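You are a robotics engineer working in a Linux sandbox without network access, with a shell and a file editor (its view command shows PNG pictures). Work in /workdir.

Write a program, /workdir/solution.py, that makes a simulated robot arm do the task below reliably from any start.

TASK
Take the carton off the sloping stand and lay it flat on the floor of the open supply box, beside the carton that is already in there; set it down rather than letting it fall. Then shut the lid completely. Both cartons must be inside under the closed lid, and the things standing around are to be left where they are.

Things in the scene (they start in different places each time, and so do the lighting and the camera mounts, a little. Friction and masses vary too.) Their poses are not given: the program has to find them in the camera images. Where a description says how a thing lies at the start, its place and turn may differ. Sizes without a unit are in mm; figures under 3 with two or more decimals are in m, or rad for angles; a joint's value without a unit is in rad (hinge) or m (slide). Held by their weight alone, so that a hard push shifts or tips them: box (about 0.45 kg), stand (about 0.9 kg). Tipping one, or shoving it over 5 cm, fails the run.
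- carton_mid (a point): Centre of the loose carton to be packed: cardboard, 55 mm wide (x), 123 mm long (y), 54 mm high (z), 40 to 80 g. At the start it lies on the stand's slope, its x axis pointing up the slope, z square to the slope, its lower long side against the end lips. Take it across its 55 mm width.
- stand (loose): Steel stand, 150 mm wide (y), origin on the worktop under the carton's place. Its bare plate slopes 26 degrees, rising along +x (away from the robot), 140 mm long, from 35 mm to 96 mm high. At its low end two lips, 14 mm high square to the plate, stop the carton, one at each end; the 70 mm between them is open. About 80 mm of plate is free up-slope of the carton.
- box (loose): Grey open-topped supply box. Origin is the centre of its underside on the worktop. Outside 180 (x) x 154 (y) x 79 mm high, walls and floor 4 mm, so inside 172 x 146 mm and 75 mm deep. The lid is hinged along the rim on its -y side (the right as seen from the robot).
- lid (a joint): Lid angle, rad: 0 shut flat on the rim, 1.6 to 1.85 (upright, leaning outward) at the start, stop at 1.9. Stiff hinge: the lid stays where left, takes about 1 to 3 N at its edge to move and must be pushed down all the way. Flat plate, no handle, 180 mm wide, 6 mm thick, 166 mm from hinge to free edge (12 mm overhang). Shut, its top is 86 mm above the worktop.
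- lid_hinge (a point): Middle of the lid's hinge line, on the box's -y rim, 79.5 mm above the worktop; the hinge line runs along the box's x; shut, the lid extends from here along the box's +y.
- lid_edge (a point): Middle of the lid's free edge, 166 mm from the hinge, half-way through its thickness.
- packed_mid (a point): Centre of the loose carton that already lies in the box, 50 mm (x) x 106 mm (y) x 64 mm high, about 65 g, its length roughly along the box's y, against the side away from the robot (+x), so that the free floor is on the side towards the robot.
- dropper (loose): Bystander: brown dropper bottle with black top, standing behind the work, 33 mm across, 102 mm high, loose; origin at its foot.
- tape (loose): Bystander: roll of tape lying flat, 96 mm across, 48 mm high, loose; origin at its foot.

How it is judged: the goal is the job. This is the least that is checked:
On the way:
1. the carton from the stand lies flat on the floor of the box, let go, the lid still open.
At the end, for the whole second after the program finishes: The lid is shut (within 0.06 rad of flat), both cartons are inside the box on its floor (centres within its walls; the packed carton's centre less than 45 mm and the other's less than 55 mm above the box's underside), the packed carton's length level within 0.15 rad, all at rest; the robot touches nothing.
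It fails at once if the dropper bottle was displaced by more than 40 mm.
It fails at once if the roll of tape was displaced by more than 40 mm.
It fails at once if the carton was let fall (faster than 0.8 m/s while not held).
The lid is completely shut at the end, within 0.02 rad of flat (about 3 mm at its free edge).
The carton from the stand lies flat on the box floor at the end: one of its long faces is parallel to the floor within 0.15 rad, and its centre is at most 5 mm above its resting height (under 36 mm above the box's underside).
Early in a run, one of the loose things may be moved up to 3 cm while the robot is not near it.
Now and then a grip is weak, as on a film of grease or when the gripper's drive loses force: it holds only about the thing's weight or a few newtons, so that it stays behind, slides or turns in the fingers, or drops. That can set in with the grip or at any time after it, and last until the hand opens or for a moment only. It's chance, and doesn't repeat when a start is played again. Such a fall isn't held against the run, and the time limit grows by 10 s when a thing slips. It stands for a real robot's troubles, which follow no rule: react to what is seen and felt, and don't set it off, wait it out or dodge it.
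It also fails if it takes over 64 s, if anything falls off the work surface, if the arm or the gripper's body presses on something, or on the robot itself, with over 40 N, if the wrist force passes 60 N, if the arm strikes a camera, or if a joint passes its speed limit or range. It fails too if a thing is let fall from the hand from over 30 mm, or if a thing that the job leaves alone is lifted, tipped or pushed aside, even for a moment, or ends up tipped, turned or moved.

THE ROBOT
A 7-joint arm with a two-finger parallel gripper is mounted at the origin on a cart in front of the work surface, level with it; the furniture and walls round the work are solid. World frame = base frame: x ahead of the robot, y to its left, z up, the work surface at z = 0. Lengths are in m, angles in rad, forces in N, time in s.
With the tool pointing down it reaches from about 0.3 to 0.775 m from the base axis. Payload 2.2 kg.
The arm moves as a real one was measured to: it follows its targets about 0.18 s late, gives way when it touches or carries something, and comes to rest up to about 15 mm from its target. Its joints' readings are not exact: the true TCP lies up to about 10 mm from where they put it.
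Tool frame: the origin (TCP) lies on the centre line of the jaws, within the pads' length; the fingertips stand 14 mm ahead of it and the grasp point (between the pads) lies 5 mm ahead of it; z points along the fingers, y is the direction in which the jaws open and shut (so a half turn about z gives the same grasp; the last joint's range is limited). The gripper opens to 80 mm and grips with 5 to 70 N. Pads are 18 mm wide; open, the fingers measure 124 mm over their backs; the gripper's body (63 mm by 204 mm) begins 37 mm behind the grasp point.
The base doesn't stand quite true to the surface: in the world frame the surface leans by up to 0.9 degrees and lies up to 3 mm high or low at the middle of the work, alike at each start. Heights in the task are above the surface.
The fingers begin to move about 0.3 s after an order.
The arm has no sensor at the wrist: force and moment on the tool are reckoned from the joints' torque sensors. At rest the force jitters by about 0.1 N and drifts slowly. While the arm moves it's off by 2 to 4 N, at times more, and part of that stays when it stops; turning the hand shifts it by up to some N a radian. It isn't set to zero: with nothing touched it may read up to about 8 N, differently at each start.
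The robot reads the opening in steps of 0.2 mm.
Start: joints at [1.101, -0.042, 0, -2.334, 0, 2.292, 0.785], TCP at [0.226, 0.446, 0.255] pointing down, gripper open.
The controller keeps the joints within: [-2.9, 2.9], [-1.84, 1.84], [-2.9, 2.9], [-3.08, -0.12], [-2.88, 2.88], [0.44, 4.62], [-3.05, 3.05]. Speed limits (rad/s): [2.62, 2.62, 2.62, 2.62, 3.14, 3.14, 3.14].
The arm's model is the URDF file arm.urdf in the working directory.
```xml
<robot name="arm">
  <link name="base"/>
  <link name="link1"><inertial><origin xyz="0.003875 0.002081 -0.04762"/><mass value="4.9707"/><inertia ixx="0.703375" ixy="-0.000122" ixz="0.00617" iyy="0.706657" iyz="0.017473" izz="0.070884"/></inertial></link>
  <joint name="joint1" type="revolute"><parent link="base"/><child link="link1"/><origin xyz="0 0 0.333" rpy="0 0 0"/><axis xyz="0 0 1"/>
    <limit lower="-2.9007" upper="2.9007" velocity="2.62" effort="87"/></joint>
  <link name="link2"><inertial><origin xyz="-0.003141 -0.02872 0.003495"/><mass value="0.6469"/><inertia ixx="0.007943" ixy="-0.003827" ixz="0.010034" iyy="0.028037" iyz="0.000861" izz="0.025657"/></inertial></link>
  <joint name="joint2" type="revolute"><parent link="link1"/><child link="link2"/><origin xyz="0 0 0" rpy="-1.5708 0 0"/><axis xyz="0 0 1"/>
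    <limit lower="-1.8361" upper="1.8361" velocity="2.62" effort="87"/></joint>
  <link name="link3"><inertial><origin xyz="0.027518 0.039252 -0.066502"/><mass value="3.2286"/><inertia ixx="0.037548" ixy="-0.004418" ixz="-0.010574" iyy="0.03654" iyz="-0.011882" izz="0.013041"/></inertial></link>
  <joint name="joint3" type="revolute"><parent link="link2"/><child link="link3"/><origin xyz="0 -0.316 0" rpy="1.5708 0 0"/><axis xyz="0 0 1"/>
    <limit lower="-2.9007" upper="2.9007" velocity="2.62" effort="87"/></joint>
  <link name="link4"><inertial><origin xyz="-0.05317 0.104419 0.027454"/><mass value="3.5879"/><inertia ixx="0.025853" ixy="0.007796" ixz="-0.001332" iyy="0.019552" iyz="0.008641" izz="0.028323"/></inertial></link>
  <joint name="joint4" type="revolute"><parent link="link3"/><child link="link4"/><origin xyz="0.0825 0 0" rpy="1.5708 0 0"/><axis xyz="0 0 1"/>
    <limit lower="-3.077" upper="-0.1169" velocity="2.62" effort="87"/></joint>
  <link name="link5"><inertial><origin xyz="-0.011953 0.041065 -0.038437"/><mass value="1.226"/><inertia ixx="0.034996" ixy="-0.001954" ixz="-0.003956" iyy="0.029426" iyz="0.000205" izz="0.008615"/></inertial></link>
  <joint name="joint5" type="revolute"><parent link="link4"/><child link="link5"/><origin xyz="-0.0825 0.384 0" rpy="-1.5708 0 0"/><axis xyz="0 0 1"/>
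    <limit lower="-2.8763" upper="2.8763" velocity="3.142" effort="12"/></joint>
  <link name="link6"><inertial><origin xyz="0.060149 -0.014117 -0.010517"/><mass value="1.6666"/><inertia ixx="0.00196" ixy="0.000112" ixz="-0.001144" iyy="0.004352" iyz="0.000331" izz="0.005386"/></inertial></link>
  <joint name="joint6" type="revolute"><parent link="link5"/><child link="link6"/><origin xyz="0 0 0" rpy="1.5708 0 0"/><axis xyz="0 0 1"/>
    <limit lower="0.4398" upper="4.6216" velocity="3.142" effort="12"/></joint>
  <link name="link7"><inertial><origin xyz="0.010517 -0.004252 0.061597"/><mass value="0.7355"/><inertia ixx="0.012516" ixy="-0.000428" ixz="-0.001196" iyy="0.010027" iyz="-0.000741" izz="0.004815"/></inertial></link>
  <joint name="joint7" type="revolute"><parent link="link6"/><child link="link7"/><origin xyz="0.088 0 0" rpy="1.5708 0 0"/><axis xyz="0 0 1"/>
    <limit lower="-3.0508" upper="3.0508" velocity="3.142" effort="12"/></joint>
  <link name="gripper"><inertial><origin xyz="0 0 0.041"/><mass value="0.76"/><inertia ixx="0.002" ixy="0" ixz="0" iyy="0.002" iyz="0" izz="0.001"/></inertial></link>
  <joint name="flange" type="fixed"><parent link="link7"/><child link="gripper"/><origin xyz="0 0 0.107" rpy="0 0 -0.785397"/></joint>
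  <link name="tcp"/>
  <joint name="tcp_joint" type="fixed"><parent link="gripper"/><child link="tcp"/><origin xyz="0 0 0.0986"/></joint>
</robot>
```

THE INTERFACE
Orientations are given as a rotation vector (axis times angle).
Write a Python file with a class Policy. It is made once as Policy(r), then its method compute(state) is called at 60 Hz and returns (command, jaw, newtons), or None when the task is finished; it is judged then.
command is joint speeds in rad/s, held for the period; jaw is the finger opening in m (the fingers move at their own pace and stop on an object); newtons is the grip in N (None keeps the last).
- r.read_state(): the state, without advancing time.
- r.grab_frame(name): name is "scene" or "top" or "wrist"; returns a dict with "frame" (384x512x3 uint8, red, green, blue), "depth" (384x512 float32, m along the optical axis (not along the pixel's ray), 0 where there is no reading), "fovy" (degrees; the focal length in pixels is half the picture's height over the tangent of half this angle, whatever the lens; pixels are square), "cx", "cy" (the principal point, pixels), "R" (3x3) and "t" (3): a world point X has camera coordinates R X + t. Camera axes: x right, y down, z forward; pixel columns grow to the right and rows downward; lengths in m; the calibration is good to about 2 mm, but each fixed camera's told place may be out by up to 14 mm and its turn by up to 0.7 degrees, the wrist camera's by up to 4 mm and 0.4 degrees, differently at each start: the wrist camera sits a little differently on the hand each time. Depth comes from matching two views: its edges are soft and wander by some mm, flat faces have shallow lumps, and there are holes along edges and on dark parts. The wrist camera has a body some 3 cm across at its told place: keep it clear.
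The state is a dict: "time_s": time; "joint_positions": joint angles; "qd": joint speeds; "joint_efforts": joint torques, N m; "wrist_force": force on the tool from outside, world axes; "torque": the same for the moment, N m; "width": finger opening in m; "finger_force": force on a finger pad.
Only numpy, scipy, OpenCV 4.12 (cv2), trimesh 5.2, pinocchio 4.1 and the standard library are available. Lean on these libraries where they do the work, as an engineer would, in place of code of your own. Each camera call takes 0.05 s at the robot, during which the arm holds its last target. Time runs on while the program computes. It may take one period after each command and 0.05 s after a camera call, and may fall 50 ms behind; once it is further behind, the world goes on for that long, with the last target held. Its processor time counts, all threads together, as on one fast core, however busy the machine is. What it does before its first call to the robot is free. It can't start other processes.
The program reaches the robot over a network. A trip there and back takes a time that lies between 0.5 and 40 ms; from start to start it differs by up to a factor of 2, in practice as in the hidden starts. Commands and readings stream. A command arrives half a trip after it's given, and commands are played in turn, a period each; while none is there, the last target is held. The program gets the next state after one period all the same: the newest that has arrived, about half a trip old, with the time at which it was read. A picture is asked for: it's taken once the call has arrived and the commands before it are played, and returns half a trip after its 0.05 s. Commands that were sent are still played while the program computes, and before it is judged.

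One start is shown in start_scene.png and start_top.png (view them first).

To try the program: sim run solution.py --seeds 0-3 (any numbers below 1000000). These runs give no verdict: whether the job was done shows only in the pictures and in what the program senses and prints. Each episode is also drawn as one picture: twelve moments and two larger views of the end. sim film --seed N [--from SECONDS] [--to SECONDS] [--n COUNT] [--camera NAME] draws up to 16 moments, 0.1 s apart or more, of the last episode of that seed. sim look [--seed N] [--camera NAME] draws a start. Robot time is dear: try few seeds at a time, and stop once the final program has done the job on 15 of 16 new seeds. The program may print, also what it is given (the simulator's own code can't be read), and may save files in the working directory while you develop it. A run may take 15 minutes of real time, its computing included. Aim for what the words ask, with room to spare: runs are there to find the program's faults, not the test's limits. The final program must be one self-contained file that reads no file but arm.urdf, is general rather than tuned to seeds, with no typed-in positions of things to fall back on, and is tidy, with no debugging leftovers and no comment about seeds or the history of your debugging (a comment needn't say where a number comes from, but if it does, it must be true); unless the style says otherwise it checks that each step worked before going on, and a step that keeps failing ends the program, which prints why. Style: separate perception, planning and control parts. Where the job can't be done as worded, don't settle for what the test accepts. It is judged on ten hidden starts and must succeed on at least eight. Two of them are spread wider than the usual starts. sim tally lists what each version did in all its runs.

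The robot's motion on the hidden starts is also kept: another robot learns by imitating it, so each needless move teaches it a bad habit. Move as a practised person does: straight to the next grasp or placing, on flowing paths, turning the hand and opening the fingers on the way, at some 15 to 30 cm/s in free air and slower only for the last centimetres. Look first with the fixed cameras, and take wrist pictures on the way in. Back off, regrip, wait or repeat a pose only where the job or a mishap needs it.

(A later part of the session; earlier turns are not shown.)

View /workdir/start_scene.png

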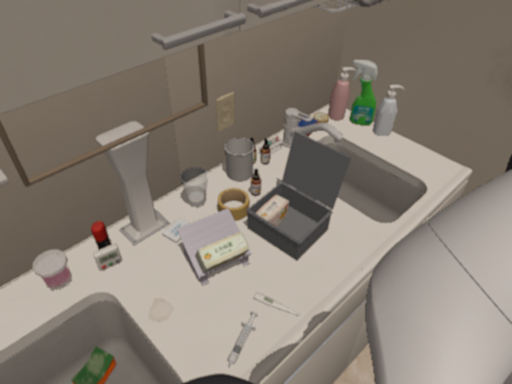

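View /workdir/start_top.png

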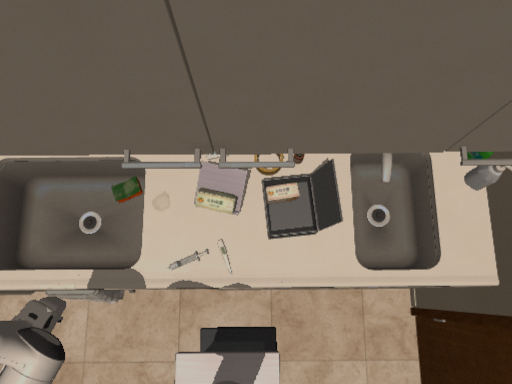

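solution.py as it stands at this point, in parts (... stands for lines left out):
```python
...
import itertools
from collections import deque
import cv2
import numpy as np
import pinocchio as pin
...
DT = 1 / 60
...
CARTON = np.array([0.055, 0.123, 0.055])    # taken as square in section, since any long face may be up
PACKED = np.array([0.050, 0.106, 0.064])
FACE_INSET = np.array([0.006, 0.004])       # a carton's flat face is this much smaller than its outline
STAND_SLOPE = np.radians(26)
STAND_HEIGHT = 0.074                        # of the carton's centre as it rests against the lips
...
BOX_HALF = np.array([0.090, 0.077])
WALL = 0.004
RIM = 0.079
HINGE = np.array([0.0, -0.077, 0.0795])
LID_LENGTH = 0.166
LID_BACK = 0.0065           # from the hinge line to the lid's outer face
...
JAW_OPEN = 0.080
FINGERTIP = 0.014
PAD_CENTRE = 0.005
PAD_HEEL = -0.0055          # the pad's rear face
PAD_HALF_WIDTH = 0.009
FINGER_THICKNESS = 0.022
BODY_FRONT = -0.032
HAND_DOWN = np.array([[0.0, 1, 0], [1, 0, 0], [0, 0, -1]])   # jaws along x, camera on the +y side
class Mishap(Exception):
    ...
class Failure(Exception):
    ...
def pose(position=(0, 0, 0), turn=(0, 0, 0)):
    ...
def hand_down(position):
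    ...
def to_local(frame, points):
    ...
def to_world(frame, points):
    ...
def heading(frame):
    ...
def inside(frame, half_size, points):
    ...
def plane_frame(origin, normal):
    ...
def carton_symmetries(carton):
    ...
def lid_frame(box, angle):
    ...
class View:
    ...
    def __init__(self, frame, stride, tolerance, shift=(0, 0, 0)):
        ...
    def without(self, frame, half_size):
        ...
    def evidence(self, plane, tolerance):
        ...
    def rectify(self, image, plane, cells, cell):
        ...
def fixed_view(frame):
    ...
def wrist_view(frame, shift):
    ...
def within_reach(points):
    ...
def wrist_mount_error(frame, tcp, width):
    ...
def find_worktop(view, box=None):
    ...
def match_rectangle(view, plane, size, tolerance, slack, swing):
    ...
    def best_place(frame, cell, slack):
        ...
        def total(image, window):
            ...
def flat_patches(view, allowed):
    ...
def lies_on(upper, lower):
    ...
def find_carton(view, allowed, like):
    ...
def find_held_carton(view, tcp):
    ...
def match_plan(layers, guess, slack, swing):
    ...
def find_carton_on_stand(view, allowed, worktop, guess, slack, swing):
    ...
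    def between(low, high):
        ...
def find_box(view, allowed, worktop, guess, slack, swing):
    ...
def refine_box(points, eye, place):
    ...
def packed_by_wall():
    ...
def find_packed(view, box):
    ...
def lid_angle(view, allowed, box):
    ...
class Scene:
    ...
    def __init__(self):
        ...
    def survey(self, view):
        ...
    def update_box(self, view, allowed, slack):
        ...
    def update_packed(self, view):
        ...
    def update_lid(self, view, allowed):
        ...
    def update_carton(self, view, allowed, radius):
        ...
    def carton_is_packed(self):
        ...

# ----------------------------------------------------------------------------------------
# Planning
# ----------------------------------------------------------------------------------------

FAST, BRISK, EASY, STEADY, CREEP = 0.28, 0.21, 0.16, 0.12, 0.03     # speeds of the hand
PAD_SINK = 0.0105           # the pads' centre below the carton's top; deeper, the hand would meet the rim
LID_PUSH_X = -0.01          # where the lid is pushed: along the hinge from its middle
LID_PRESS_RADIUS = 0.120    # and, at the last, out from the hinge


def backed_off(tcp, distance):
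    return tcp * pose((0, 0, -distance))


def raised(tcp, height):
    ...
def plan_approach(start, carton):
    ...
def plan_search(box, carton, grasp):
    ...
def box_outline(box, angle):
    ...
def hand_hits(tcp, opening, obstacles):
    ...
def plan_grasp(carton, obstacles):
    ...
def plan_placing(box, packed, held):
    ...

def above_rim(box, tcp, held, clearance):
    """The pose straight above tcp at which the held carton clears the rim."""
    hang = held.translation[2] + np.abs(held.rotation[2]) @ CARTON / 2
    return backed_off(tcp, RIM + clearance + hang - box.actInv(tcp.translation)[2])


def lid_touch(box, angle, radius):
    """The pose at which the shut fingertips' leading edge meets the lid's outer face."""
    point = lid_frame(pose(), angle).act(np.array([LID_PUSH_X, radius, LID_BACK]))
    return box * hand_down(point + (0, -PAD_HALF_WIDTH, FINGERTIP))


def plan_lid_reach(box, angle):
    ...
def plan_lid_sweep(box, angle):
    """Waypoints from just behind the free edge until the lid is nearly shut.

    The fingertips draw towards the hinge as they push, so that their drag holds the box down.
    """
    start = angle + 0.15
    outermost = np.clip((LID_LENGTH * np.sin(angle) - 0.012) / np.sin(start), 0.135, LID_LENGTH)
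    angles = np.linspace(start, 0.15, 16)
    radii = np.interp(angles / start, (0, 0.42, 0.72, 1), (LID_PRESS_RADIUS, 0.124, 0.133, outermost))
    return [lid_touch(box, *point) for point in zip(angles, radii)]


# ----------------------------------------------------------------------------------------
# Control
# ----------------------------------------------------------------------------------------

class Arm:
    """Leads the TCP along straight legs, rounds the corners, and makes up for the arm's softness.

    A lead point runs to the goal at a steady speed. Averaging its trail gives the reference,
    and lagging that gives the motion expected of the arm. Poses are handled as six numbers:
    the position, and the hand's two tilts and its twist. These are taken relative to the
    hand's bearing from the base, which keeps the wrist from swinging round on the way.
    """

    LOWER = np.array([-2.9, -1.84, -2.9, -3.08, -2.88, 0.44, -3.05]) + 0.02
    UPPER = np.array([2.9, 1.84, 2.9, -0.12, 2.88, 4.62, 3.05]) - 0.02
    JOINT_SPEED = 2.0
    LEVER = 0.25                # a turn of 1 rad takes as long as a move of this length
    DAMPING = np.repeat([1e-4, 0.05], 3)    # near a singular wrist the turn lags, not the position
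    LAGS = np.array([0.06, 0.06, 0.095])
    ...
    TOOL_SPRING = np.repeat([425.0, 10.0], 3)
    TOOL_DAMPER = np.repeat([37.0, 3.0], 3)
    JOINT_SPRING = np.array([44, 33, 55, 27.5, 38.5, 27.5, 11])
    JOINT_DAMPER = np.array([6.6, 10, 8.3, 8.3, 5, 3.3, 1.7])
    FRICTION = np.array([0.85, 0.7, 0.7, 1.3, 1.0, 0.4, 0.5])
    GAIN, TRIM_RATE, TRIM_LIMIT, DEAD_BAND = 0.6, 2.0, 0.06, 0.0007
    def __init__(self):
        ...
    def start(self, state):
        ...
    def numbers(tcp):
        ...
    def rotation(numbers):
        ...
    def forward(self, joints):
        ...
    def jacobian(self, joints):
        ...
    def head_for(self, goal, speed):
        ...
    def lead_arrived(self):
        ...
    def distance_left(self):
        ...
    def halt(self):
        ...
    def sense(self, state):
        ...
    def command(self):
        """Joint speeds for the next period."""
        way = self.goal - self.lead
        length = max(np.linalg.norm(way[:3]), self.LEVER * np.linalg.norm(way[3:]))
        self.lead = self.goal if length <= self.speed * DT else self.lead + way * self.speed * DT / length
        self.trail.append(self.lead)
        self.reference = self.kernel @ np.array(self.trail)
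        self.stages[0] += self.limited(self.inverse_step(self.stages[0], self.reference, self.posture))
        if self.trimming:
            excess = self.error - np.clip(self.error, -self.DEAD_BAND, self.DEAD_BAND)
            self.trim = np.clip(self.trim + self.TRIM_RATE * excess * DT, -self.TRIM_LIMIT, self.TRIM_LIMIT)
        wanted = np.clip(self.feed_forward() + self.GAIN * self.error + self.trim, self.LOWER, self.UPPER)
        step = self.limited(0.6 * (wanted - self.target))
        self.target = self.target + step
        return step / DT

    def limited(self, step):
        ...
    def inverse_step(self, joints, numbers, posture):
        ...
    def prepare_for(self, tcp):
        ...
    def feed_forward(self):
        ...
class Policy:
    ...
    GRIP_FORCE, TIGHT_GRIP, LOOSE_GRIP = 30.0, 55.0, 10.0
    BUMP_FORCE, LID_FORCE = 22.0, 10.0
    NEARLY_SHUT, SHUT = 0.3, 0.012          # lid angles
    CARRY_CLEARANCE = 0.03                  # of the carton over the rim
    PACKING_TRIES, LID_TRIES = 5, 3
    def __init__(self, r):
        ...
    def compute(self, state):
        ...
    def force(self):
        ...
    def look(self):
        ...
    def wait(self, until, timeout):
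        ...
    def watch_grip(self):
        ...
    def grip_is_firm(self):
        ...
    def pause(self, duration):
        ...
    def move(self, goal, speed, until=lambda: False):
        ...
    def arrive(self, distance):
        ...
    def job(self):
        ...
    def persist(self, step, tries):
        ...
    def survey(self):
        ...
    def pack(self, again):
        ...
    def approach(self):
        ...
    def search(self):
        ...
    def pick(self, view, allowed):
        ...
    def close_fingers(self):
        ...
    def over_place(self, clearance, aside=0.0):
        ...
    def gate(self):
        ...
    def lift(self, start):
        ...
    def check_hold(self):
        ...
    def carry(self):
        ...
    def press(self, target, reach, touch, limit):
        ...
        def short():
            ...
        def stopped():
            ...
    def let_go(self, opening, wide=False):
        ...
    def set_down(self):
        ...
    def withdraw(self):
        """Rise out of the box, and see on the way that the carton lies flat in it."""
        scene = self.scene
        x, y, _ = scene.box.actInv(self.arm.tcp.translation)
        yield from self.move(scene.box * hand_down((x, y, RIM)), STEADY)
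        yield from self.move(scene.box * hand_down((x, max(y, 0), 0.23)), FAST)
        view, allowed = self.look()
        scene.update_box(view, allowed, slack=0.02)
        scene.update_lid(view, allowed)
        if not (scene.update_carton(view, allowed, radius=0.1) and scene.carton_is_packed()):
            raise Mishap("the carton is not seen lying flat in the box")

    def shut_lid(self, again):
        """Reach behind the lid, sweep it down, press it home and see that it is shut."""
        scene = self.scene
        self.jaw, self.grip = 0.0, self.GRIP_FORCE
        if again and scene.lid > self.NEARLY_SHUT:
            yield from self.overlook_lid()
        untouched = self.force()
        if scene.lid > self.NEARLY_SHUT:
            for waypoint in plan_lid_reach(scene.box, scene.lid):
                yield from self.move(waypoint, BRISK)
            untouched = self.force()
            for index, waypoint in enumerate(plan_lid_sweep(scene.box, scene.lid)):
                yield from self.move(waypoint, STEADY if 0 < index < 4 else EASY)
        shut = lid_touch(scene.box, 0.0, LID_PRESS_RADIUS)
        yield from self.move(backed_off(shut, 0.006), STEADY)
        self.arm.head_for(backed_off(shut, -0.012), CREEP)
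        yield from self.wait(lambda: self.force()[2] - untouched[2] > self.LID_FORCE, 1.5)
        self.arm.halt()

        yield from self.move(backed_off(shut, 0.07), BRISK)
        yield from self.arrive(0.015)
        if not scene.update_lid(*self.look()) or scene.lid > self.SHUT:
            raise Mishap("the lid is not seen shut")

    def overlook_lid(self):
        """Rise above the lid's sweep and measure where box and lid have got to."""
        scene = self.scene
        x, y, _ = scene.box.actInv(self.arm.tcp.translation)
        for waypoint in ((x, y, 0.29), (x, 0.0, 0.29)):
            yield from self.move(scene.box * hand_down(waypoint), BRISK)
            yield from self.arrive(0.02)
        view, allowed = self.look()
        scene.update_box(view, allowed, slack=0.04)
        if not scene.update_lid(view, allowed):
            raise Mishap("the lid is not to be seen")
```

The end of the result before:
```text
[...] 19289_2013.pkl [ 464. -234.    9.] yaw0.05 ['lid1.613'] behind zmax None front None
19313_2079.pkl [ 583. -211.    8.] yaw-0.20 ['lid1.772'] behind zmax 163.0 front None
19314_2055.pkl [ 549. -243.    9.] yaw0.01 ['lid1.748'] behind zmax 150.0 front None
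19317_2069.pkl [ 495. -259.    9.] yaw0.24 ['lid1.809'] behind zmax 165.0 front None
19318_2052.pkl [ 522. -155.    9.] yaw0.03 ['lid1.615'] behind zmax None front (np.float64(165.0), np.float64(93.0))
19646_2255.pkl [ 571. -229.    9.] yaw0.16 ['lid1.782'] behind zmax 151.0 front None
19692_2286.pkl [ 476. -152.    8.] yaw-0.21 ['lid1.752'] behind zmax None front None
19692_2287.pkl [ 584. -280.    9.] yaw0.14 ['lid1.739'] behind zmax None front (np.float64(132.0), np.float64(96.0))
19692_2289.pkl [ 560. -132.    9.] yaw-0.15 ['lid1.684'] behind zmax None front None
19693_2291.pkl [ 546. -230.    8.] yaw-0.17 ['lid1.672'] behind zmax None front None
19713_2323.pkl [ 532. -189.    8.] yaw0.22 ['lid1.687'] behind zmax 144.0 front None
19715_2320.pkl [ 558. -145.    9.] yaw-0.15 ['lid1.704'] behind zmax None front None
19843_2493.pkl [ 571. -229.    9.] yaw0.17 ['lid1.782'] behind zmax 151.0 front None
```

```bash
cd /workdir && python - <<'E'
s=open('solution.py').read()
def rep(old,new):
    global s
    assert s.count(old)==1,old
    s=s.replace(old,new)
rep('''LID_PUSH_X = -0.01          # where the lid is pushed: along the hinge from its middle
LID_PRESS_RADIUS = 0.120    # and, at the last, out from the hinge
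''','''LID_GRIP_X = -0.01          # where the lid is taken, along the hinge from its middle
LID_JAW = 0.056             # the opening with which the fingers straddle the lid's edge
LID_TIPPED = 1.2            # steeper than this, a one-sided push on a stiff lid may slide the box
''')
a=s.index('def lid_touch('); b=s.index('# ---',a)
s=s[:a]+'''def lid_hold(box, angle):
    """The hand's pose on the lid at an angle, with one fingertip on its outer face.

    Down to LID_TIPPED the pads pinch the free edge and turn with it. From there the fingers open
    and the hand rights itself, while that fingertip pushes on and draws towards the hinge, so that
    its drag holds the box down. The other finger ends beyond the edge, a little higher.
    """
    radius = np.interp(angle, (0, 0.8, LID_TIPPED, 1.8), (0.122, 0.135, 0.145, 0.147))
    opening = np.interp(angle, (0.7, LID_TIPPED), (LID_JAW, LID_BACK))
    lean = min(np.pi / 2 - angle, 0.65 * angle - 0.15)
    fingertip = lid_frame(pose(), angle).act(np.array([LID_GRIP_X, radius, LID_BACK]))
    return box * pose(fingertip, (np.pi - lean, 0, 0)) * pose((0, -opening / 2, -FINGERTIP))


def plan_lid_reach(box, angle):
    """Waypoints from over the box, past the lid's free edge, until the fingers straddle it."""
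    hold = lid_hold(box, angle)
    return [backed_off(hold, 0.052) * pose((0, -0.022, 0)), backed_off(hold, 0.042), backed_off(hold, 0.02)]


def plan_lid_turn(box, start, end):
    return [lid_hold(box, angle) for angle in np.linspace(start, end, 2 + int(abs(start - end) / 0.1))[1:]]


'''+s[b:]
rep('''    LEVER = 0.25                # a turn of 1 rad takes as long as a move of this length
''','''    LEVERS = np.array([0.25, 0.25, 0.18])   # a tilt or twist of 1 rad takes as long as a move of this length
''')
rep("self.LEVER * np.linalg.norm(way[3:])","np.linalg.norm(self.LEVERS * way[3:])")
rep("scene.box * hand_down((x, max(y, 0), 0.23)), FAST)","scene.box * hand_down((x, max(y, 0), 0.26)), FAST)")
a=s.index('    def shut_lid(')
s=s[:a]+'''    def shut_lid(self, again):
        """Tip the lid over by its edge, sweep it down, press it home and see that it is shut."""
        scene = self.scene
        self.jaw, self.grip = LID_JAW, self.GRIP_FORCE
        if again and scene.lid > self.NEARLY_SHUT:
            yield from self.overlook_lid()
        if scene.lid > self.NEARLY_SHUT:
            self.arm.prepare_for(lid_hold(scene.box, scene.lid))
            for waypoint, speed in zip(plan_lid_reach(scene.box, scene.lid), (FAST, EASY, EASY)):
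                yield from self.move(waypoint, speed)
        untouched = self.force()
        if scene.lid > LID_TIPPED:
            yield from self.tip_lid()
        if scene.lid > self.NEARLY_SHUT:
            for waypoint in plan_lid_turn(scene.box, min(scene.lid, LID_TIPPED), 0.15):
                yield from self.move(waypoint, BRISK)
        shut = lid_hold(scene.box, 0.0)
        yield from self.move(raised(shut, 0.008), STEADY)
        self.arm.head_for(raised(shut, -0.012), CREEP)
        yield from self.wait(lambda: self.force()[2] - untouched[2] > self.LID_FORCE, 1.5)
        self.arm.halt()

        yield from self.move(raised(shut, 0.07), BRISK)
        yield from self.arrive(0.015)
        if not scene.update_lid(*self.look()) or scene.lid > self.SHUT:
            raise Mishap("the lid is not seen shut")

    def tip_lid(self):
        """Pinch the lid's edge, turn it past upright without pushing the box, and loose it on the move."""
        scene = self.scene
        self.jaw = 0.0
        yield from self.move(lid_hold(scene.box, scene.lid), STEADY)
        yield from self.wait(lambda: self.state["width"] < LID_BACK + 0.003, 1.5)
        self.arm.trimming = False
        yield from self.wait(self.grip_is_firm, 0.1)
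        if abs(self.state["width"] - LID_BACK) > 0.003:
            raise Mishap("the fingers missed the lid's edge")
        for waypoint in plan_lid_turn(scene.box, scene.lid, LID_TIPPED):
            yield from self.move(waypoint, BRISK)
        self.jaw, self.arm.trimming = LID_JAW, True

    def overlook_lid(self):
        """Rise above the lid's sweep and measure where box and lid have got to."""
        scene = self.scene
        yield from self.let_go(LID_JAW, wide=True)
        clear = backed_off(self.arm.tcp, 0.03)
        yield from self.move(clear, EASY)
        yield from self.move(raised(clear, 0.29 - scene.box.actInv(clear.translation)[2]), BRISK)
        for y in (0.02, -0.09):             # from one of these the lid is not seen edge-on
            yield from self.move(scene.box * pose((-0.04, y, 0.29), (np.pi, 0, 0)), BRISK)
            yield from self.arrive(0.02)
            view, allowed = self.look()
            if scene.update_box(view, allowed, slack=0.06) and scene.update_lid(view, allowed):
                return
        raise Mishap("the lid is not to be seen")
'''
open('solution.py','w').write(s)
E
cat > offl.py <<'E'
import numpy as np, solution as S, pinocchio as pin, sys
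np.set_printoptions(precision=1,suppress=True,linewidth=200)
def boxdist(P,lo,hi): return np.linalg.norm(np.maximum(np.maximum(lo-P,P-hi),0),axis=1).min()
def run(bx,by,yaw,ang,verbose=False):
    p=S.Policy(None); a=p.arm; sc=p.scene
    sc.box=S.pose((bx,by,.009),(0,0,yaw)); sc.lid=ang
    start=sc.box*S.hand_down((-.032,0,.058)); a.prepare_for(start); q=a.posture.copy()
    for _ in range(200): q+=a.inverse_step(q,a.numbers(start),np.zeros(7))
    p.look=lambda:(None,None); sc.update_box=lambda*a,**k:True; sc.update_lid=lambda*a:True; sc.update_carton=lambda*a,**k:True; sc.carton_is_packed=lambda:True
    def job():
        yield from p.withdraw(); 
        try: yield from p.shut_lid(False)
        except S.Mishap: pass
    p.job=job; p.jaw=w=.065; jaws=[w]*18; t=0; rows=[]; lidp=S.box_outline(sc.box,ang)[120:]; lidp=np.vstack([lidp,lidp+S.lid_frame(sc.box,ang).rotation[:,2]*.0065])
    minb=minf=9; pinched=False; hinge=[]; cm=0
    while True:
        st=dict(time_s=t,joint_positions=q,wrist_force=np.zeros(3),width=w,finger_force=30*(w<.0066))
        o=p.compute(st)
        if o is None: break
        cm=max(cm,abs(o[0]).max())
        jaws.append(o[1]); w=max(.0065,w+np.clip(jaws.pop(0)-w,-.1/60,.1/60)); qn=a.stages[-1].copy(); qd=(qn-q)*60; q=qn; t+=1/60
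        T=a.forward(q); B=sc.box.actInv(T); L=S.to_local(T,lidp)
        if w<.0066 and not pinched: pinched=True; tp=t; off=S.lid_hold(sc.box,ang).actInv(T.translation)*1000
        if not pinched and w>.03:
            minb=min(minb,boxdist(L,np.array([-.032,-.102,-.12]),np.array([.032,.102,-.032])))
            for s_ in(1,-1): minf=min(minf,boxdist(L*(1,s_,1),np.array([-.009,w/2,-.03]),np.array([.009,w/2+.016,.014])))
        if pinched and w<.008: hinge.append(B.act(np.array([0,0,.161]))[1:]-S.HINGE[1:])
        if verbose and round(t*60)%5==0: print('%.2f'%t,B.translation*1000,pin.rpy.matrixToRpy(B.rotation@np.diag([1,-1,-1.]))*57.3,'w%.0f'%(w*1000),'v%.0f'%(100*np.linalg.norm(a.jacobian(q)[:3]@qd)),'qd',abs(qd).max().round(1),q.round(2))
        rows.append(abs(qd))
    print(bx,by,yaw,ang,'T%.1f pinch%.2f'%(t,tp),'off',off,'body%.0f finger%.0f'%(minb*1000,minf*1000),'hinge',np.min(hinge,0)*1000,np.max(hinge,0)*1000,'qd',np.max(rows,0),'cmd%.1f'%cm)
run(.53,-.22,0,1.75,True)
for b in((.45,-.13),(.45,-.33),(.65,-.13),(.65,-.3)):
    for yaw,ang in((-.35,1.6),(.35,1.85),(.35,1.6),(-.35,1.85)): run(*b,yaw,ang)
E
python offl.py
```

```text
0.08 [-32.  -0.  58.] [-0.  0. 90.] w65 v0 qd 0.0 [-0.5  0.5  0.1 -2.2 -0.1  2.7 -1.1]
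0.17 [-32.   -0.   58.1] [-0.  0. 90.] w65 v0 qd 0.0 [-0.5  0.5  0.1 -2.2 -0.1  2.7 -1.1]
0.25 [-32.   -0.   58.9] [-0.  0. 90.] w65 v2 qd 0.0 [-0.5  0.5  0.1 -2.2 -0.1  2.7 -1.1]
0.33 [-32.   -0.   61.7] [-0.  0. 90.] w65 v5 qd 0.1 [-0.5  0.5  0.1 -2.2 -0.1  2.7 -1.1]
0.42 [-31.9  -0.1  67.9] [-0.  0. 90.] w65 v9 qd 0.2 [-0.5  0.4  0.1 -2.2 -0.1  2.7 -1.1]
0.50 [-31.9  -0.2  78.4] [-0.  0. 90.] w65 v15 qd 0.4 [-0.5  0.4  0.1 -2.2 -0.1  2.6 -1.2]
0.58 [-31.7  -0.3  93.8] [-0.  0. 90.] w65 v21 qd 0.5 [-0.5  0.4  0.1 -2.2 -0.1  2.6 -1.2]
0.67 [-31.5  -0.5 113. ] [-0.   0.1 90. ] w65 v24 qd 0.5 [-0.5  0.3  0.1 -2.2 -0.   2.6 -1.2]
0.75 [-31.4  -0.6 134.4] [-0.   0.1 90. ] w65 v26 qd 0.6 [-0.5  0.3  0.1 -2.2 -0.   2.5 -1.2]
0.83 [-31.3  -0.6 156.9] [-0.   0.1 90. ] w65 v27 qd 0.6 [-0.5  0.2  0.1 -2.2 -0.   2.5 -1.2]
0.92 [-31.2  -0.6 179.9] [-0.   0.1 90. ] w65 v28 qd 0.6 [-0.5  0.2  0.1 -2.2 -0.   2.4 -1.2]
1.00 [-31.1  -0.7 202.9] [-0.   0.1 89.9] w65 v27 qd 0.7 [-0.5  0.1  0.  -2.2 -0.   2.4 -1.2]
1.08 [-31.1  -1.3 224.4] [-0.  -0.  89.3] w65 v24 qd 0.6 [-0.4  0.1  0.  -2.2 -0.   2.3 -1.2]
1.17 [-30.7  -3.6 241.7] [ 0.  -0.3 87.1] w62 v19 qd 0.5 [-0.4  0.1  0.  -2.2  0.   2.3 -1.2]
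1.25 [-29.8  -8.2 253.4] [ 0.2 -0.8 82.6] w56 v13 qd 0.9 [-0.4  0.1 -0.  -2.1  0.   2.2 -1.1]
1.33 [-28.5 -14.6 260.8] [ 0.5 -1.5 76.4] w56 v11 qd 1.1 [-0.4  0.1 -0.  -2.1  0.   2.2 -1. ]
1.42 [-26.8 -22.2 265.7] [ 1.  -2.1 69.2] w56 v11 qd 1.3 [-0.4  0.1 -0.  -2.1  0.1  2.2 -0.9]
1.50 [-25.  -30.3 269.4] [ 1.7 -2.7 61.5] w56 v11 qd 1.3 [-0.4  0.1 -0.1 -2.1  0.1  2.1 -0.8]
1.58 [-23.1 -38.7 272.6] [ 2.6 -3.2 53.7] w56 v11 qd 1.4 [-0.4  0.1 -0.1 -2.   0.1  2.1 -0.7]
1.67 [-21.1 -47.1 275.6] [ 3.7 -3.4 45.7] w56 v11 qd 1.4 [-0.4  0.1 -0.1 -2.   0.1  2.1 -0.6]
1.75 [-19.2 -55.6 278.5] [ 4.8 -3.4 37.8] w56 v11 qd 1.4 [-0.4  0.2 -0.1 -2.   0.1  2.1 -0.5]
1.83 [-17.3 -64.2 281.4] [ 6.  -3.2 29.8] w56 v11 qd 1.4 [-0.4  0.2 -0.1 -1.9  0.1  2.  -0.3]
1.92 [-15.3 -72.7 284.2] [ 7.2 -2.8 22. ] w56 v11 qd 1.4 [-0.4  0.2 -0.1 -1.9  0.1  2.  -0.2]
2.00 [-13.5 -81.2 286.7] [ 8.4 -2.1 14.4] w56 v11 qd 1.3 [-0.4  0.2 -0.1 -1.9  0.2  2.  -0.1]
2.08 [-11.9 -90.  287.6] [ 9.2 -1.3  8.2] w56 v11 qd 0.9 [-0.5  0.2 -0.1 -1.8  0.2  2.  -0. ]
2.17 [-10.9 -98.7 285.7] [ 9.8 -0.7  4. ] w56 v11 qd 0.5 [-0.5  0.3 -0.1 -1.8  0.2  2.   0. ]
2.25 [ -10.3 -105.9  280.6] [10.1 -0.3  1.8] w56 v11 qd 0.2 [-0.5  0.3 -0.1 -1.8  0.2  2.   0.1]
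2.33 [ -10.  -110.   272.8] [10.2 -0.1  0.7] w56 v11 qd 0.2 [-0.5  0.3 -0.1 -1.8  0.2  2.   0.1]
2.42 [  -9.9 -111.3  263.5] [10.2 -0.   0.3] w54 v11 qd 0.2 [-0.5  0.3 -0.1 -1.8  0.2  2.   0.1]
2.50 [  -9.9 -111.   254.3] [10.3 -0.   0.1] w46 v11 qd 0.2 [-0.5  0.3 -0.1 -1.8  0.2  2.   0.1]
2.58 [  -9.9 -110.3  246.7] [10.3  0.   0. ] w38 v8 qd 0.2 [-0.5  0.3 -0.1 -1.8  0.2  2.   0.1]
2.67 [  -9.9 -109.6  241.8] [10.3  0.   0. ] w29 v5 qd 0.1 [-0.5  0.3 -0.1 -1.8  0.2  2.   0.1]
2.75 [ -10.  -109.2  239.2] [10.3  0.   0. ] w21 v2 qd 0.1 [-0.5  0.3 -0.1 -1.8  0.2  2.   0.1]
2.83 [ -10. -109.  238.] [10.3  0.   0. ] w13 v1 qd 0.0 [-0.5  0.3 -0.1 -1.8  0.2  2.   0.1]
2.92 [ -10.  -108.9  237.5] [10.3  0.   0. ] w6 v0 qd 0.0 [-0.5  0.3 -0.1 -1.8  0.2  2.   0.1]
3.00 [ -10.  -108.9  237.3] [10.3  0.   0. ] w6 v0 qd 0.0 [-0.5  0.3 -0.1 -1.8  0.2  2.   0.1]
3.08 [ -10.  -108.7  237.3] [10.2  0.   0. ] w6 v0 qd 0.0 [-0.5  0.3 -0.1 -1.8  0.2  2.   0.1]
3.17 [ -10.  -107.6  237.4] [ 9.8  0.  -0. ] w6 v2 qd 0.1 [-0.5  0.3 -0.1 -1.8  0.2  2.   0.1]
3.25 [ -10.  -104.   237.7] [ 8.5  0.1 -0. ] w6 v6 qd 0.3 [-0.5  0.3 -0.1 -1.9  0.2  2.1  0.1]
3.33 [-10.1 -97.8 238.2] [ 6.2  0.2 -0.1] w6 v9 qd 0.5 [-0.5  0.3 -0.1 -1.9  0.1  2.1  0.1]
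3.42 [-10.2 -89.6 238.6] [ 3.2  0.3 -0.1] w6 v11 qd 0.7 [-0.4  0.3 -0.1 -1.9  0.1  2.2  0.2]
3.50 [-10.4 -80.3 238.7] [-0.3  0.4 -0.2] w6 v12 qd 0.8 [-0.4  0.2 -0.1 -2.   0.   2.2  0.2]
3.58 [-10.5 -70.4 238.2] [-3.9  0.4 -0.2] w6 v12 qd 0.9 [-0.4  0.2 -0.1 -2.  -0.   2.3  0.3]
3.67 [-10.5 -60.3 237.2] [-7.6  0.5 -0.2] w6 v12 qd 1.0 [-0.3  0.2 -0.1 -2.1 -0.1  2.3  0.4]
3.75 [-10.5 -50.1 235.5] [-11.3   0.5  -0.2] w6 v13 qd 1.1 [-0.3  0.2 -0.1 -2.1 -0.2  2.3  0.5]
3.83 [-10.5 -39.9 233. ] [-15.    0.5  -0.3] w6 v13 qd 1.2 [-0.3  0.2 -0.2 -2.1 -0.3  2.4  0.6]
3.92 [-10.4 -29.3 229.4] [-18.6   0.5  -0.3] w8 v14 qd 1.3 [-0.2  0.2 -0.2 -2.2 -0.4  2.4  0.7]
4.00 [-10.3 -18.4 224.4] [-21.9   0.5  -0.2] w16 v15 qd 1.2 [-0.2  0.1 -0.2 -2.2 -0.5  2.4  0.8]
4.08 [-10.1  -6.8 217.9] [-24.5   0.4  -0.2] w25 v16 qd 0.9 [-0.2  0.2 -0.2 -2.2 -0.6  2.4  0.9]
4.17 [ -9.8   5.3 210.1] [-25.5   0.2  -0.1] w33 v18 qd 0.5 [-0.1  0.2 -0.2 -2.2 -0.6  2.4  0.9]
4.25 [ -9.7  18.  201.2] [-24.6   0.1  -0.1] w41 v19 qd 0.3 [-0.1  0.2 -0.2 -2.2 -0.6  2.4  1. ]
4.33 [ -9.8  30.4 191.6] [-22.4   0.   -0. ] w50 v19 qd 0.7 [-0.1  0.2 -0.2 -2.2 -0.6  2.5  0.9]
4.42 [ -9.9  41.7 181.9] [-19.4   0.1  -0. ] w56 v17 qd 0.9 [-0.1  0.2 -0.2 -2.3 -0.5  2.5  0.9]
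4.50 [-10.   51.  172.4] [-16.1   0.1  -0. ] w56 v15 qd 1.0 [-0.1  0.2 -0.1 -2.3 -0.4  2.5  0.8]
4.58 [-10.1  58.2 163.1] [-12.7   0.1  -0. ] w56 v14 qd 1.1 [-0.1  0.2 -0.1 -2.3 -0.3  2.5  0.8]
4.67 [-10.1  63.5 153.6] [-9.2  0.2 -0. ] w56 v13 qd 1.1 [-0.2  0.2 -0.1 -2.3 -0.2  2.5  0.7]
4.75 [-10.2  67.3 144. ] [-5.7  0.2 -0. ] w56 v12 qd 1.1 [-0.2  0.2 -0.1 -2.3 -0.1  2.5  0.6]
4.83 [-10.2  69.5 134.7] [-2.3  0.2 -0. ] w56 v11 qd 1.1 [-0.2  0.3 -0.1 -2.3 -0.   2.5  0.6]
4.92 [-10.2  70.6 126.7] [ 0.8  0.2 -0. ] w56 v9 qd 0.9 [-0.2  0.3 -0.  -2.2  0.   2.5  0.5]
5.00 [-10.2  70.9 120.7] [ 3.5  0.2 -0. ] w56 v6 qd 0.7 [-0.3  0.3 -0.  -2.2  0.1  2.5  0.4]
5.08 [-10.2  70.8 116.2] [ 5.7  0.2 -0. ] w56 v5 qd 0.5 [-0.3  0.3 -0.  -2.2  0.2  2.5  0.4]
5.17 [-10.1  70.7 112.8] [ 7.2  0.1 -0. ] w56 v4 qd 0.3 [-0.3  0.3  0.  -2.2  0.2  2.5  0.3]
5.25 [-10.   70.7 110. ] [ 8.   0.1 -0. ] w56 v3 qd 0.2 [-0.3  0.3  0.  -2.2  0.2  2.5  0.3]
5.33 [-10.   70.6 107.3] [ 8.3  0.  -0. ] w56 v3 qd 0.1 [-0.3  0.3  0.  -2.2  0.2  2.5  0.3]
5.42 [-10.   70.6 104.8] [ 8.5  0.  -0. ] w56 v3 qd 0.1 [-0.3  0.3  0.  -2.2  0.2  2.5  0.3]
5.50 [-10.   70.6 102.2] [8.6 0.  0. ] w56 v3 qd 0.1 [-0.3  0.4  0.  -2.2  0.2  2.5  0.3]
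5.58 [-10.   70.6  99.7] [8.6 0.  0. ] w56 v3 qd 0.1 [-0.3  0.4  0.  -2.2  0.2  2.5  0.3]
5.67 [-10.   70.6  97.3] [8.6 0.  0. ] w56 v3 qd 0.1 [-0.3  0.4  0.  -2.2  0.2  2.5  0.3]
5.75 [-10.   70.6  95.1] [8.6 0.  0. ] w56 v2 qd 0.1 [-0.3  0.4  0.  -2.2  0.2  2.5  0.3]
5.83 [-10.   70.6  93.6] [ 8.6  0.  -0. ] w56 v1 qd 0.0 [-0.3  0.4  0.  -2.2  0.2  2.5  0.3]
5.92 [-10.   70.6  92.8] [ 8.6  0.  -0. ] w56 v1 qd 0.0 [-0.3  0.4  0.  -2.2  0.2  2.5  0.3]
6.00 [-10.   70.6  92.3] [ 8.6  0.  -0. ] w56 v0 qd 0.0 [-0.3  0.4  0.  -2.2  0.2  2.5  0.3]
6.08 [-10.   70.6  92.2] [ 8.6  0.  -0. ] w56 v0 qd 0.0 [-0.3  0.4  0.  -2.2  0.2  2.5  0.3]
6.17 [-10.   70.6  92.1] [ 8.6  0.  -0. ] w56 v0 qd 0.0 [-0.3  0.4  0.  -2.2  0.2  2.5  0.3]
6.25 [-10.   70.6  92. ] [ 8.6  0.  -0. ] w56 v0 qd 0.0 [-0.3  0.4  0.  -2.2  0.2  2.5  0.3]
6.33 [-10.   70.6  92. ] [ 8.6  0.  -0. ] w56 v0 qd 0.0 [-0.3  0.4  0.  -2.2  0.2  2.5  0.3]
6.42 [-10.   70.6  92. ] [ 8.6 -0.   0. ] w56 v0 qd 0.0 [-0.3  0.4  0.  -2.2  0.2  2.5  0.3]
6.50 [-10.   70.6  92.3] [ 8.6 -0.   0. ] w56 v1 qd 0.0 [-0.3  0.4  0.  -2.2  0.2  2.5  0.3]
6.58 [-10.   70.6  94.2] [ 8.6 -0.   0. ] w56 v4 qd 0.1 [-0.3  0.4  0.  -2.2  0.2  2.5  0.3]
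6.67 [ -9.9  70.6 100. ] [ 8.6 -0.   0. ] w56 v9 qd 0.2 [-0.3  0.4  0.  -2.2  0.2  2.5  0.3]
6.75 [ -9.8  70.5 110.6] [ 8.6 -0.   0. ] w56 v15 qd 0.3 [-0.3  0.3  0.  -2.2  0.2  2.5  0.3]
6.83 [ -9.7  70.5 124.7] [ 8.6 -0.   0. ] w56 v18 qd 0.4 [-0.3  0.3 -0.  -2.2  0.2  2.5  0.3]
6.92 [ -9.6  70.5 140.1] [ 8.6 -0.   0. ] w56 v18 qd 0.4 [-0.3  0.3 -0.  -2.2  0.2  2.4  0.3]
7.00 [ -9.6  70.5 154.1] [ 8.6 -0.   0. ] w56 v15 qd 0.3 [-0.3  0.2 -0.  -2.2  0.2  2.4  0.3]
0.53 -0.22 0 1.75 T7.0 pinch2.90 off [ 0.  -0.  -0.4] body32 finger12 hinge [-4.6 -2.5] [-3.1 -0.3] qd [0.4 0.6 0.3 0.6 1.2 0.7 1.4] cmd2.0
0.45 -0.13 -0.35 1.6 T6.8 pinch2.88 off [ 0.  -0.  -0.4] body32 finger12 hinge [-3.2 -2.9] [-2.6 -0.4] qd [0.4 0.7 0.3 0.2 1.2 0.8 1.5] cmd2.0
0.45 -0.13 0.35 1.85 T7.2 pinch2.92 off [ 0.  -0.  -0.4] body32 finger12 hinge [-4.8 -2.1] [-3.  -0.5] qd [0.3 0.7 0.4 0.7 1.3 0.8 1.4] cmd2.0
0.45 -0.13 0.35 1.6 T6.9 pinch2.92 off [ 0.  -0.  -0.4] body32 finger12 hinge [-4.8 -2. ] [-3.2 -0.4] qd [0.3 0.7 0.3 0.6 1.4 0.8 1.5] cmd2.0
0.45 -0.13 -0.35 1.85 T7.1 pinch2.85 off [ 0.  -0.  -0.4] body32 finger12 hinge [-3.2 -3. ] [-2.5 -0.5] qd [0.4 0.7 0.4 0.2 1.2 0.8 1.2] cmd2.0
0.45 -0.33 -0.35 1.6 T6.8 pinch2.90 off [ 0.  -0.  -0.4] body32 finger12 hinge [-4.  -2.7] [-3.2 -0.3] qd [0.4 0.6 0.3 0.3 1.2 0.7 1.5] cmd2.0
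0.45 -0.33 0.35 1.85 T7.2 pinch2.97 off [ 0.  -0.  -0.4] body32 finger12 hinge [-6.2 -2. ] [-3.  -0.5] qd [0.3 0.7 0.2 1.2 1.6 1.2 1.6] cmd2.0
0.45 -0.33 0.35 1.6 T6.9 pinch2.95 off [ 0.  -0.  -0.4] body32 finger12 hinge [-6.2 -2. ] [-3.2 -0.3] qd [0.3 0.6 0.2 0.9 1.6 1.  1.6] cmd2.0
0.45 -0.33 -0.35 1.85 T7.2 pinch2.90 off [ 0.  -0.  -0.4] body32 finger12 hinge [-4.2 -2.7] [-3.1 -0.5] qd [0.4 0.6 0.3 0.5 1.2 0.7 1.3] cmd2.0
0.65 -0.13 -0.35 1.6 T6.8 pinch2.90 off [ 0.  -0.  -0.4] body32 finger12 hinge [-3.2 -3.1] [-2.8 -0.3] qd [0.5 0.5 0.4 0.3 0.8 0.6 1.5] cmd2.0
0.65 -0.13 0.35 1.85 T7.2 pinch2.93 off [ 0.   0.  -0.4] body32 finger12 hinge [-5.2 -2.3] [-3.  -0.5] qd [0.6 0.7 0.4 1.2 1.  1.  1.4] cmd2.0
0.65 -0.13 0.35 1.6 T6.9 pinch2.93 off [ 0.  -0.  -0.4] body32 finger12 hinge [-5.2 -2.2] [-3.2 -0.3] qd [0.6 0.5 0.4 0.8 1.  0.8 1.5] cmd2.0
0.65 -0.13 -0.35 1.85 T7.1 pinch2.88 off [ 0.  -0.  -0.4] body32 finger12 hinge [-3.2 -3.2] [-2.8 -0.5] qd [0.5 0.5 0.3 0.3 0.9 0.6 1.3] cmd2.0
0.65 -0.3 -0.35 1.6 T6.8 pinch2.92 off [ 0.  -0.  -0.4] body32 finger12 hinge [-3.7 -3.1] [-3.2 -0.3] qd [0.6 0.4 0.4 0.3 0.7 0.5 1.5] cmd2.0
0.65 -0.3 0.35 1.85 T7.2 pinch2.97 off [-1.3 -1.6  0.4] body27 finger10 hinge [-30.2  -5. ] [ 5.1 -0.5] qd [0.8 1.  0.7 2.  1.2 1.9 1.6] cmd2.0
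0.65 -0.3 0.35 1.6 T6.9 pinch2.95 off [ 0.  -0.  -0.4] body32 finger12 hinge [-5.9 -2.2] [-3.1 -0.3] qd [0.6 0.7 0.5 1.4 0.8 1.2 1.5] cmd2.0
0.65 -0.3 -0.35 1.85 T7.1 pinch2.90 off [ 0.  -0.  -0.4] body32 finger12 hinge [-3.7 -3.2] [-3.  -0.5] qd [0.6 0.4 0.4 0.5 0.7 0.5 1.4] cmd2.0
```

```bash
cd /workdir && python - <<'E'
s=open('solution.py').read()
def rep(old,new):
    global s
    assert s.count(old)==1,old
    s=s.replace(old,new)
rep('''    fingertip = lid_frame(pose(), angle).act(np.array([LID_GRIP_X, radius, LID_BACK]))
    return box * pose(fingertip, (np.pi - lean, 0, 0)) * pose((0, -opening / 2, -FINGERTIP))
''','''    stretch = np.clip(2.5 * (np.hypot(*box.act(HINGE)[:2]) - 0.68), 0, 0.3)     # a tilt to reach a far box
    fingertip = lid_frame(pose(), angle).act(np.array([LID_GRIP_X, radius, LID_BACK]))
    return (box * pose(fingertip, (np.pi - lean, 0, 0)) * pose(turn=(0, stretch, 0))
            * pose((0, -opening / 2, -FINGERTIP)))
''')
rep('''        yield from self.wait(lambda: self.state["width"] < LID_BACK + 0.003, 1.5)
        self.arm.trimming = False
        yield from self.wait(self.grip_is_firm, 0.1)
        if abs(self.state["width"] - LID_BACK) > 0.003:
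            raise Mishap("the fingers missed the lid's edge")
        for waypoint in plan_lid_turn(scene.box, scene.lid, LID_TIPPED):
            yield from self.move(waypoint, BRISK)
        self.jaw, self.arm.trimming = LID_JAW, True
''','''        yield from self.wait(lambda: self.state["width"] < LID_BACK + 0.012, 1.5)
        for waypoint in plan_lid_turn(scene.box, scene.lid, LID_TIPPED):
            yield from self.move(waypoint, BRISK)
        self.jaw = LID_JAW
        if self.state["width"] < LID_BACK / 2:
            raise Mishap("the fingers missed the lid's edge")
''')
rep('''        """Rise out of the box, and see on the way that the carton lies flat in it."""''','''        """Rise out of the box, starting the turn for the lid, and see that the carton lies flat."""''')
rep("scene.box * hand_down((x, max(y, 0), 0.26)), FAST)","scene.box * hand_down((x, max(y, 0.005), 0.26)) * pose(turn=(0, 0, 0.4)), FAST)")
open('solution.py','w').write(s)
E
sed -i 's/^run(.53,-.22,0,1.75,True)/run(.53,-.22,0,1.75,len(sys.argv)>1)/; s/(.65,-.3)):/(.65,-.3),(.6,-.28),(.68,-.34)):/' offl.py; python offl.py 1 | awk 'NR%2==0 && NR<50 || /pinch/'
```

```text
0.17 [-32.   -0.   58.1] [-0.  0. 90.] w65 v0 qd 0.0 [-0.5  0.5  0.1 -2.2 -0.1  2.7 -1.1]
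0.33 [-32.   -0.   61.7] [-0.  0. 90.] w65 v5 qd 0.1 [-0.5  0.5  0.1 -2.2 -0.1  2.7 -1.1]
0.50 [-31.9   0.   78.4] [-0.   0.  89.2] w65 v15 qd 0.4 [-0.5  0.4  0.1 -2.2 -0.1  2.6 -1.1]
0.67 [-31.6   0.4 113. ] [-0.   0.1 85.5] w65 v24 qd 0.5 [-0.5  0.3  0.1 -2.2 -0.   2.6 -1.1]
0.83 [-31.3   1.5 156.9] [-0.   0.1 80.1] w65 v27 qd 0.6 [-0.5  0.2  0.  -2.2 -0.   2.5 -1. ]
1.00 [-31.1   2.7 202.9] [-0.   0.  74.3] w65 v27 qd 0.7 [-0.4  0.1  0.  -2.2 -0.   2.4 -0.9]
1.17 [-30.4  -0.5 242. ] [ 0.2 -0.4 66.5] w62 v19 qd 0.9 [-0.4  0.1 -0.  -2.2  0.   2.3 -0.8]
1.33 [-27.2 -16.2 262.6] [ 1.4 -1.6 53.6] w56 v15 qd 1.2 [-0.4  0.1 -0.  -2.1  0.   2.2 -0.6]
1.50 [-22.3 -38.9 273.2] [ 3.7 -2.5 37.9] w56 v16 qd 1.3 [-0.4  0.1 -0.1 -2.   0.1  2.1 -0.4]
1.67 [-17.  -63.2 281.5] [ 6.5 -2.3 21.8] w56 v16 qd 1.3 [-0.4  0.2 -0.1 -1.9  0.1  2.  -0.2]
1.83 [-12.4 -86.8 286.7] [ 9.  -1.2  7.9] w56 v14 qd 0.9 [-0.5  0.2 -0.1 -1.8  0.2  2.  -0. ]
2.00 [ -10.4 -105.2  280.4] [10.  -0.3  1.7] w56 v11 qd 0.2 [-0.5  0.3 -0.1 -1.8  0.2  2.   0.1]
2.17 [  -9.9 -111.2  263.5] [10.2 -0.   0.3] w54 v11 qd 0.2 [-0.5  0.3 -0.1 -1.8  0.2  2.   0.1]
2.33 [  -9.9 -110.2  246.7] [10.3  0.   0. ] w38 v8 qd 0.2 [-0.5  0.3 -0.1 -1.8  0.2  2.   0.1]
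2.50 [ -10.  -109.2  239.2] [10.3  0.   0. ] w21 v2 qd 0.1 [-0.5  0.3 -0.1 -1.8  0.2  2.   0.1]
2.67 [ -10.  -108.9  237.5] [10.3  0.   0. ] w6 v0 qd 0.0 [-0.5  0.3 -0.1 -1.8  0.2  2.   0.1]
2.83 [ -10.  -106.5  237.5] [ 9.4  0.  -0. ] w6 v4 qd 0.2 [-0.5  0.3 -0.1 -1.8  0.2  2.1  0.1]
3.00 [-10.2 -94.7 238.4] [ 5.1  0.2 -0.1] w6 v10 qd 0.6 [-0.5  0.3 -0.1 -1.9  0.1  2.1  0.1]
3.17 [-10.4 -76.4 238.5] [-1.7  0.4 -0.2] w6 v12 qd 0.9 [-0.4  0.2 -0.1 -2.   0.   2.2  0.3]
3.33 [-10.5 -56.2 236.6] [-9.   0.5 -0.2] w6 v12 qd 1.1 [-0.3  0.2 -0.1 -2.1 -0.2  2.3  0.4]
3.50 [-10.4 -35.7 231.7] [-16.4   0.5  -0.3] w6 v13 qd 1.2 [-0.2  0.2 -0.2 -2.1 -0.3  2.4  0.6]
3.67 [-10.2 -13.8 221.9] [-23.1   0.5  -0.2] w20 v16 qd 1.1 [-0.2  0.1 -0.2 -2.2 -0.5  2.4  0.8]
3.83 [ -9.8  10.4 206.6] [-25.3   0.1  -0.1] w36 v18 qd 0.3 [-0.1  0.2 -0.2 -2.2 -0.6  2.4  0.9]
4.00 [ -9.8  35.1 187.7] [-21.3   0.   -0. ] w53 v18 qd 0.8 [-0.1  0.2 -0.2 -2.2 -0.5  2.5  0.9]
0.53 -0.22 0 1.75 T6.7 pinch2.65 off [ 0.  -0.  -0.4] body32 finger12 hinge [-4.6 -2.5] [-3.1 -0.3] qd [0.4 0.6 0.3 0.6 1.2 0.7 1.3] cmd2.0
0.45 -0.13 -0.35 1.6 T6.4 pinch2.62 off [ 0.  -0.  -0.4] body24 finger12 hinge [-3.2 -2.9] [-2.6 -0.4] qd [0.3 0.7 0.3 0.2 1.2 0.8 1.5] cmd2.0
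0.45 -0.13 0.35 1.85 T6.8 pinch2.67 off [ 0.  -0.  -0.4] body32 finger12 hinge [-4.8 -2.1] [-3.  -0.5] qd [0.3 0.7 0.4 0.8 1.3 0.8 1.4] cmd2.0
0.45 -0.13 0.35 1.6 T6.5 pinch2.67 off [ 0.  -0.  -0.4] body23 finger12 hinge [-4.8 -2. ] [-3.2 -0.4] qd [0.3 0.7 0.3 0.6 1.4 0.8 1.5] cmd2.0
0.45 -0.13 -0.35 1.85 T6.7 pinch2.60 off [ 0.  -0.  -0.4] body32 finger12 hinge [-3.2 -3. ] [-2.5 -0.5] qd [0.4 0.7 0.4 0.3 1.2 0.8 1.2] cmd2.0
0.45 -0.33 -0.35 1.6 T6.5 pinch2.65 off [ 0.  -0.  -0.4] body23 finger12 hinge [-4.  -2.7] [-3.2 -0.4] qd [0.4 0.6 0.3 0.3 1.2 0.7 1.5] cmd2.0
0.45 -0.33 0.35 1.85 T6.9 pinch2.72 off [ 0.  -0.  -0.4] body32 finger12 hinge [-6.2 -2. ] [-3.  -0.5] qd [0.3 0.7 0.2 1.2 1.6 1.2 1.6] cmd2.0
0.45 -0.33 0.35 1.6 T6.5 pinch2.70 off [ 0.  -0.  -0.4] body23 finger12 hinge [-6.2 -2. ] [-3.2 -0.3] qd [0.3 0.6 0.2 0.9 1.6 1.  1.6] cmd2.0
0.45 -0.33 -0.35 1.85 T6.8 pinch2.65 off [ 0.  -0.  -0.4] body32 finger12 hinge [-4.2 -2.7] [-3.1 -0.5] qd [0.4 0.6 0.3 0.6 1.2 0.7 1.2] cmd2.0
0.65 -0.13 -0.35 1.6 T6.4 pinch2.63 off [ 0.  -0.  -0.4] body24 finger12 hinge [-3.2 -3.1] [-2.8 -0.4] qd [0.5 0.5 0.4 0.3 0.8 0.6 1.5] cmd2.0
0.65 -0.13 0.35 1.85 T6.8 pinch2.68 off [ 0.  -0.  -0.4] body30 finger12 hinge [-5.4 -2. ] [-3.1 -0.2] qd [0.6 0.6 0.5 1.1 1.1 1.  1.3] cmd2.0
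0.65 -0.13 0.35 1.6 T6.5 pinch2.67 off [ 0.  -0.  -0.4] body23 finger12 hinge [-5.3 -2. ] [-3.2 -0. ] qd [0.6 0.5 0.5 0.7 1.1 0.8 1.4] cmd2.0
0.65 -0.13 -0.35 1.85 T6.8 pinch2.63 off [ 0.  -0.  -0.4] body32 finger12 hinge [-3.2 -3.2] [-2.8 -0.5] qd [0.5 0.5 0.3 0.3 0.9 0.6 1.1] cmd2.0
0.65 -0.3 -0.35 1.6 T6.5 pinch2.65 off [ 0.  -0.  -0.4] body24 finger12 hinge [-3.6 -2.3] [-3.   0.6] qd [0.6 0.4 0.5 0.2 0.8 0.5 1.4] cmd2.0
0.65 -0.3 0.35 1.85 T6.9 pinch2.75 off [-0.5 -0.6 -0.2] body21 finger11 hinge [-14.4  -2.7] [6.2 3. ] qd [1.  1.1 0.9 2.  1.  2.  1.4] cmd2.0
0.65 -0.3 0.35 1.6 T6.5 pinch2.70 off [ 0.  -0.  -0.4] body23 finger12 hinge [-4.5  0.6] [-3.2  3.5] qd [0.7 0.5 0.6 1.1 0.7 1.2 1.3] cmd2.0
0.65 -0.3 -0.35 1.85 T6.8 pinch2.67 off [ 0.  -0.  -0.4] body28 finger12 hinge [-3.7 -2.4] [-3.   0.4] qd [0.7 0.4 0.5 0.4 0.8 0.5 1.2] cmd2.0
0.6 -0.28 -0.35 1.6 T6.5 pinch2.65 off [ 0.  -0.  -0.4] body24 finger12 hinge [-3.7 -2.9] [-3.2 -0.3] qd [0.6 0.5 0.4 0.3 0.8 0.6 1.5] cmd2.0
0.6 -0.28 0.35 1.85 T6.9 pinch2.72 off [ 0.   0.  -0.4] body29 finger12 hinge [-5.9 -1.9] [-3.1  0.2] qd [0.7 1.  0.6 1.7 1.1 1.3 1.4] cmd2.0
0.6 -0.28 0.35 1.6 T6.5 pinch2.68 off [ 0.  -0.  -0.4] body23 finger12 hinge [-5.8 -1.7] [-3.2  0.3] qd [0.7 0.5 0.6 1.  1.1 1.1 1.4] cmd2.0
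0.6 -0.28 -0.35 1.85 T6.8 pinch2.65 off [ 0.  -0.  -0.4] body32 finger12 hinge [-3.7 -3. ] [-3.1 -0.5] qd [0.6 0.5 0.4 0.5 0.9 0.6 1.2] cmd2.0
0.68 -0.34 -0.35 1.6 T6.6 pinch2.68 off [ 0.  -0.  -0.4] body23 finger12 hinge [-3.3  0.7] [-2.1  3.6] qd [0.6 0.4 0.6 0.3 0.7 0.5 1.3] cmd2.0
0.68 -0.34 0.35 1.85 T6.9 pinch2.77 off [-1.6 -2.2  0. ] body14 finger9 hinge [-37.6   0.1] [5.9 8.5] qd [0.9 1.  0.9 2.  0.7 2.  1.4] cmd2.0
0.68 -0.34 0.35 1.6 T6.5 pinch2.72 off [ 0.  -0.  -0.4] body20 finger12 hinge [-4.1  2.8] [-3.2  6.2] qd [0.6 0.7 0.5 1.5 0.5 1.4 1.3] cmd2.0
0.68 -0.34 -0.35 1.85 T6.9 pinch2.68 off [ 0.  -0.  -0.4] body24 finger12 hinge [-4.3  0.5] [-2.1  3.3] qd [0.6 0.4 0.6 0.5 0.7 0.5 1.1] cmd2.0
```

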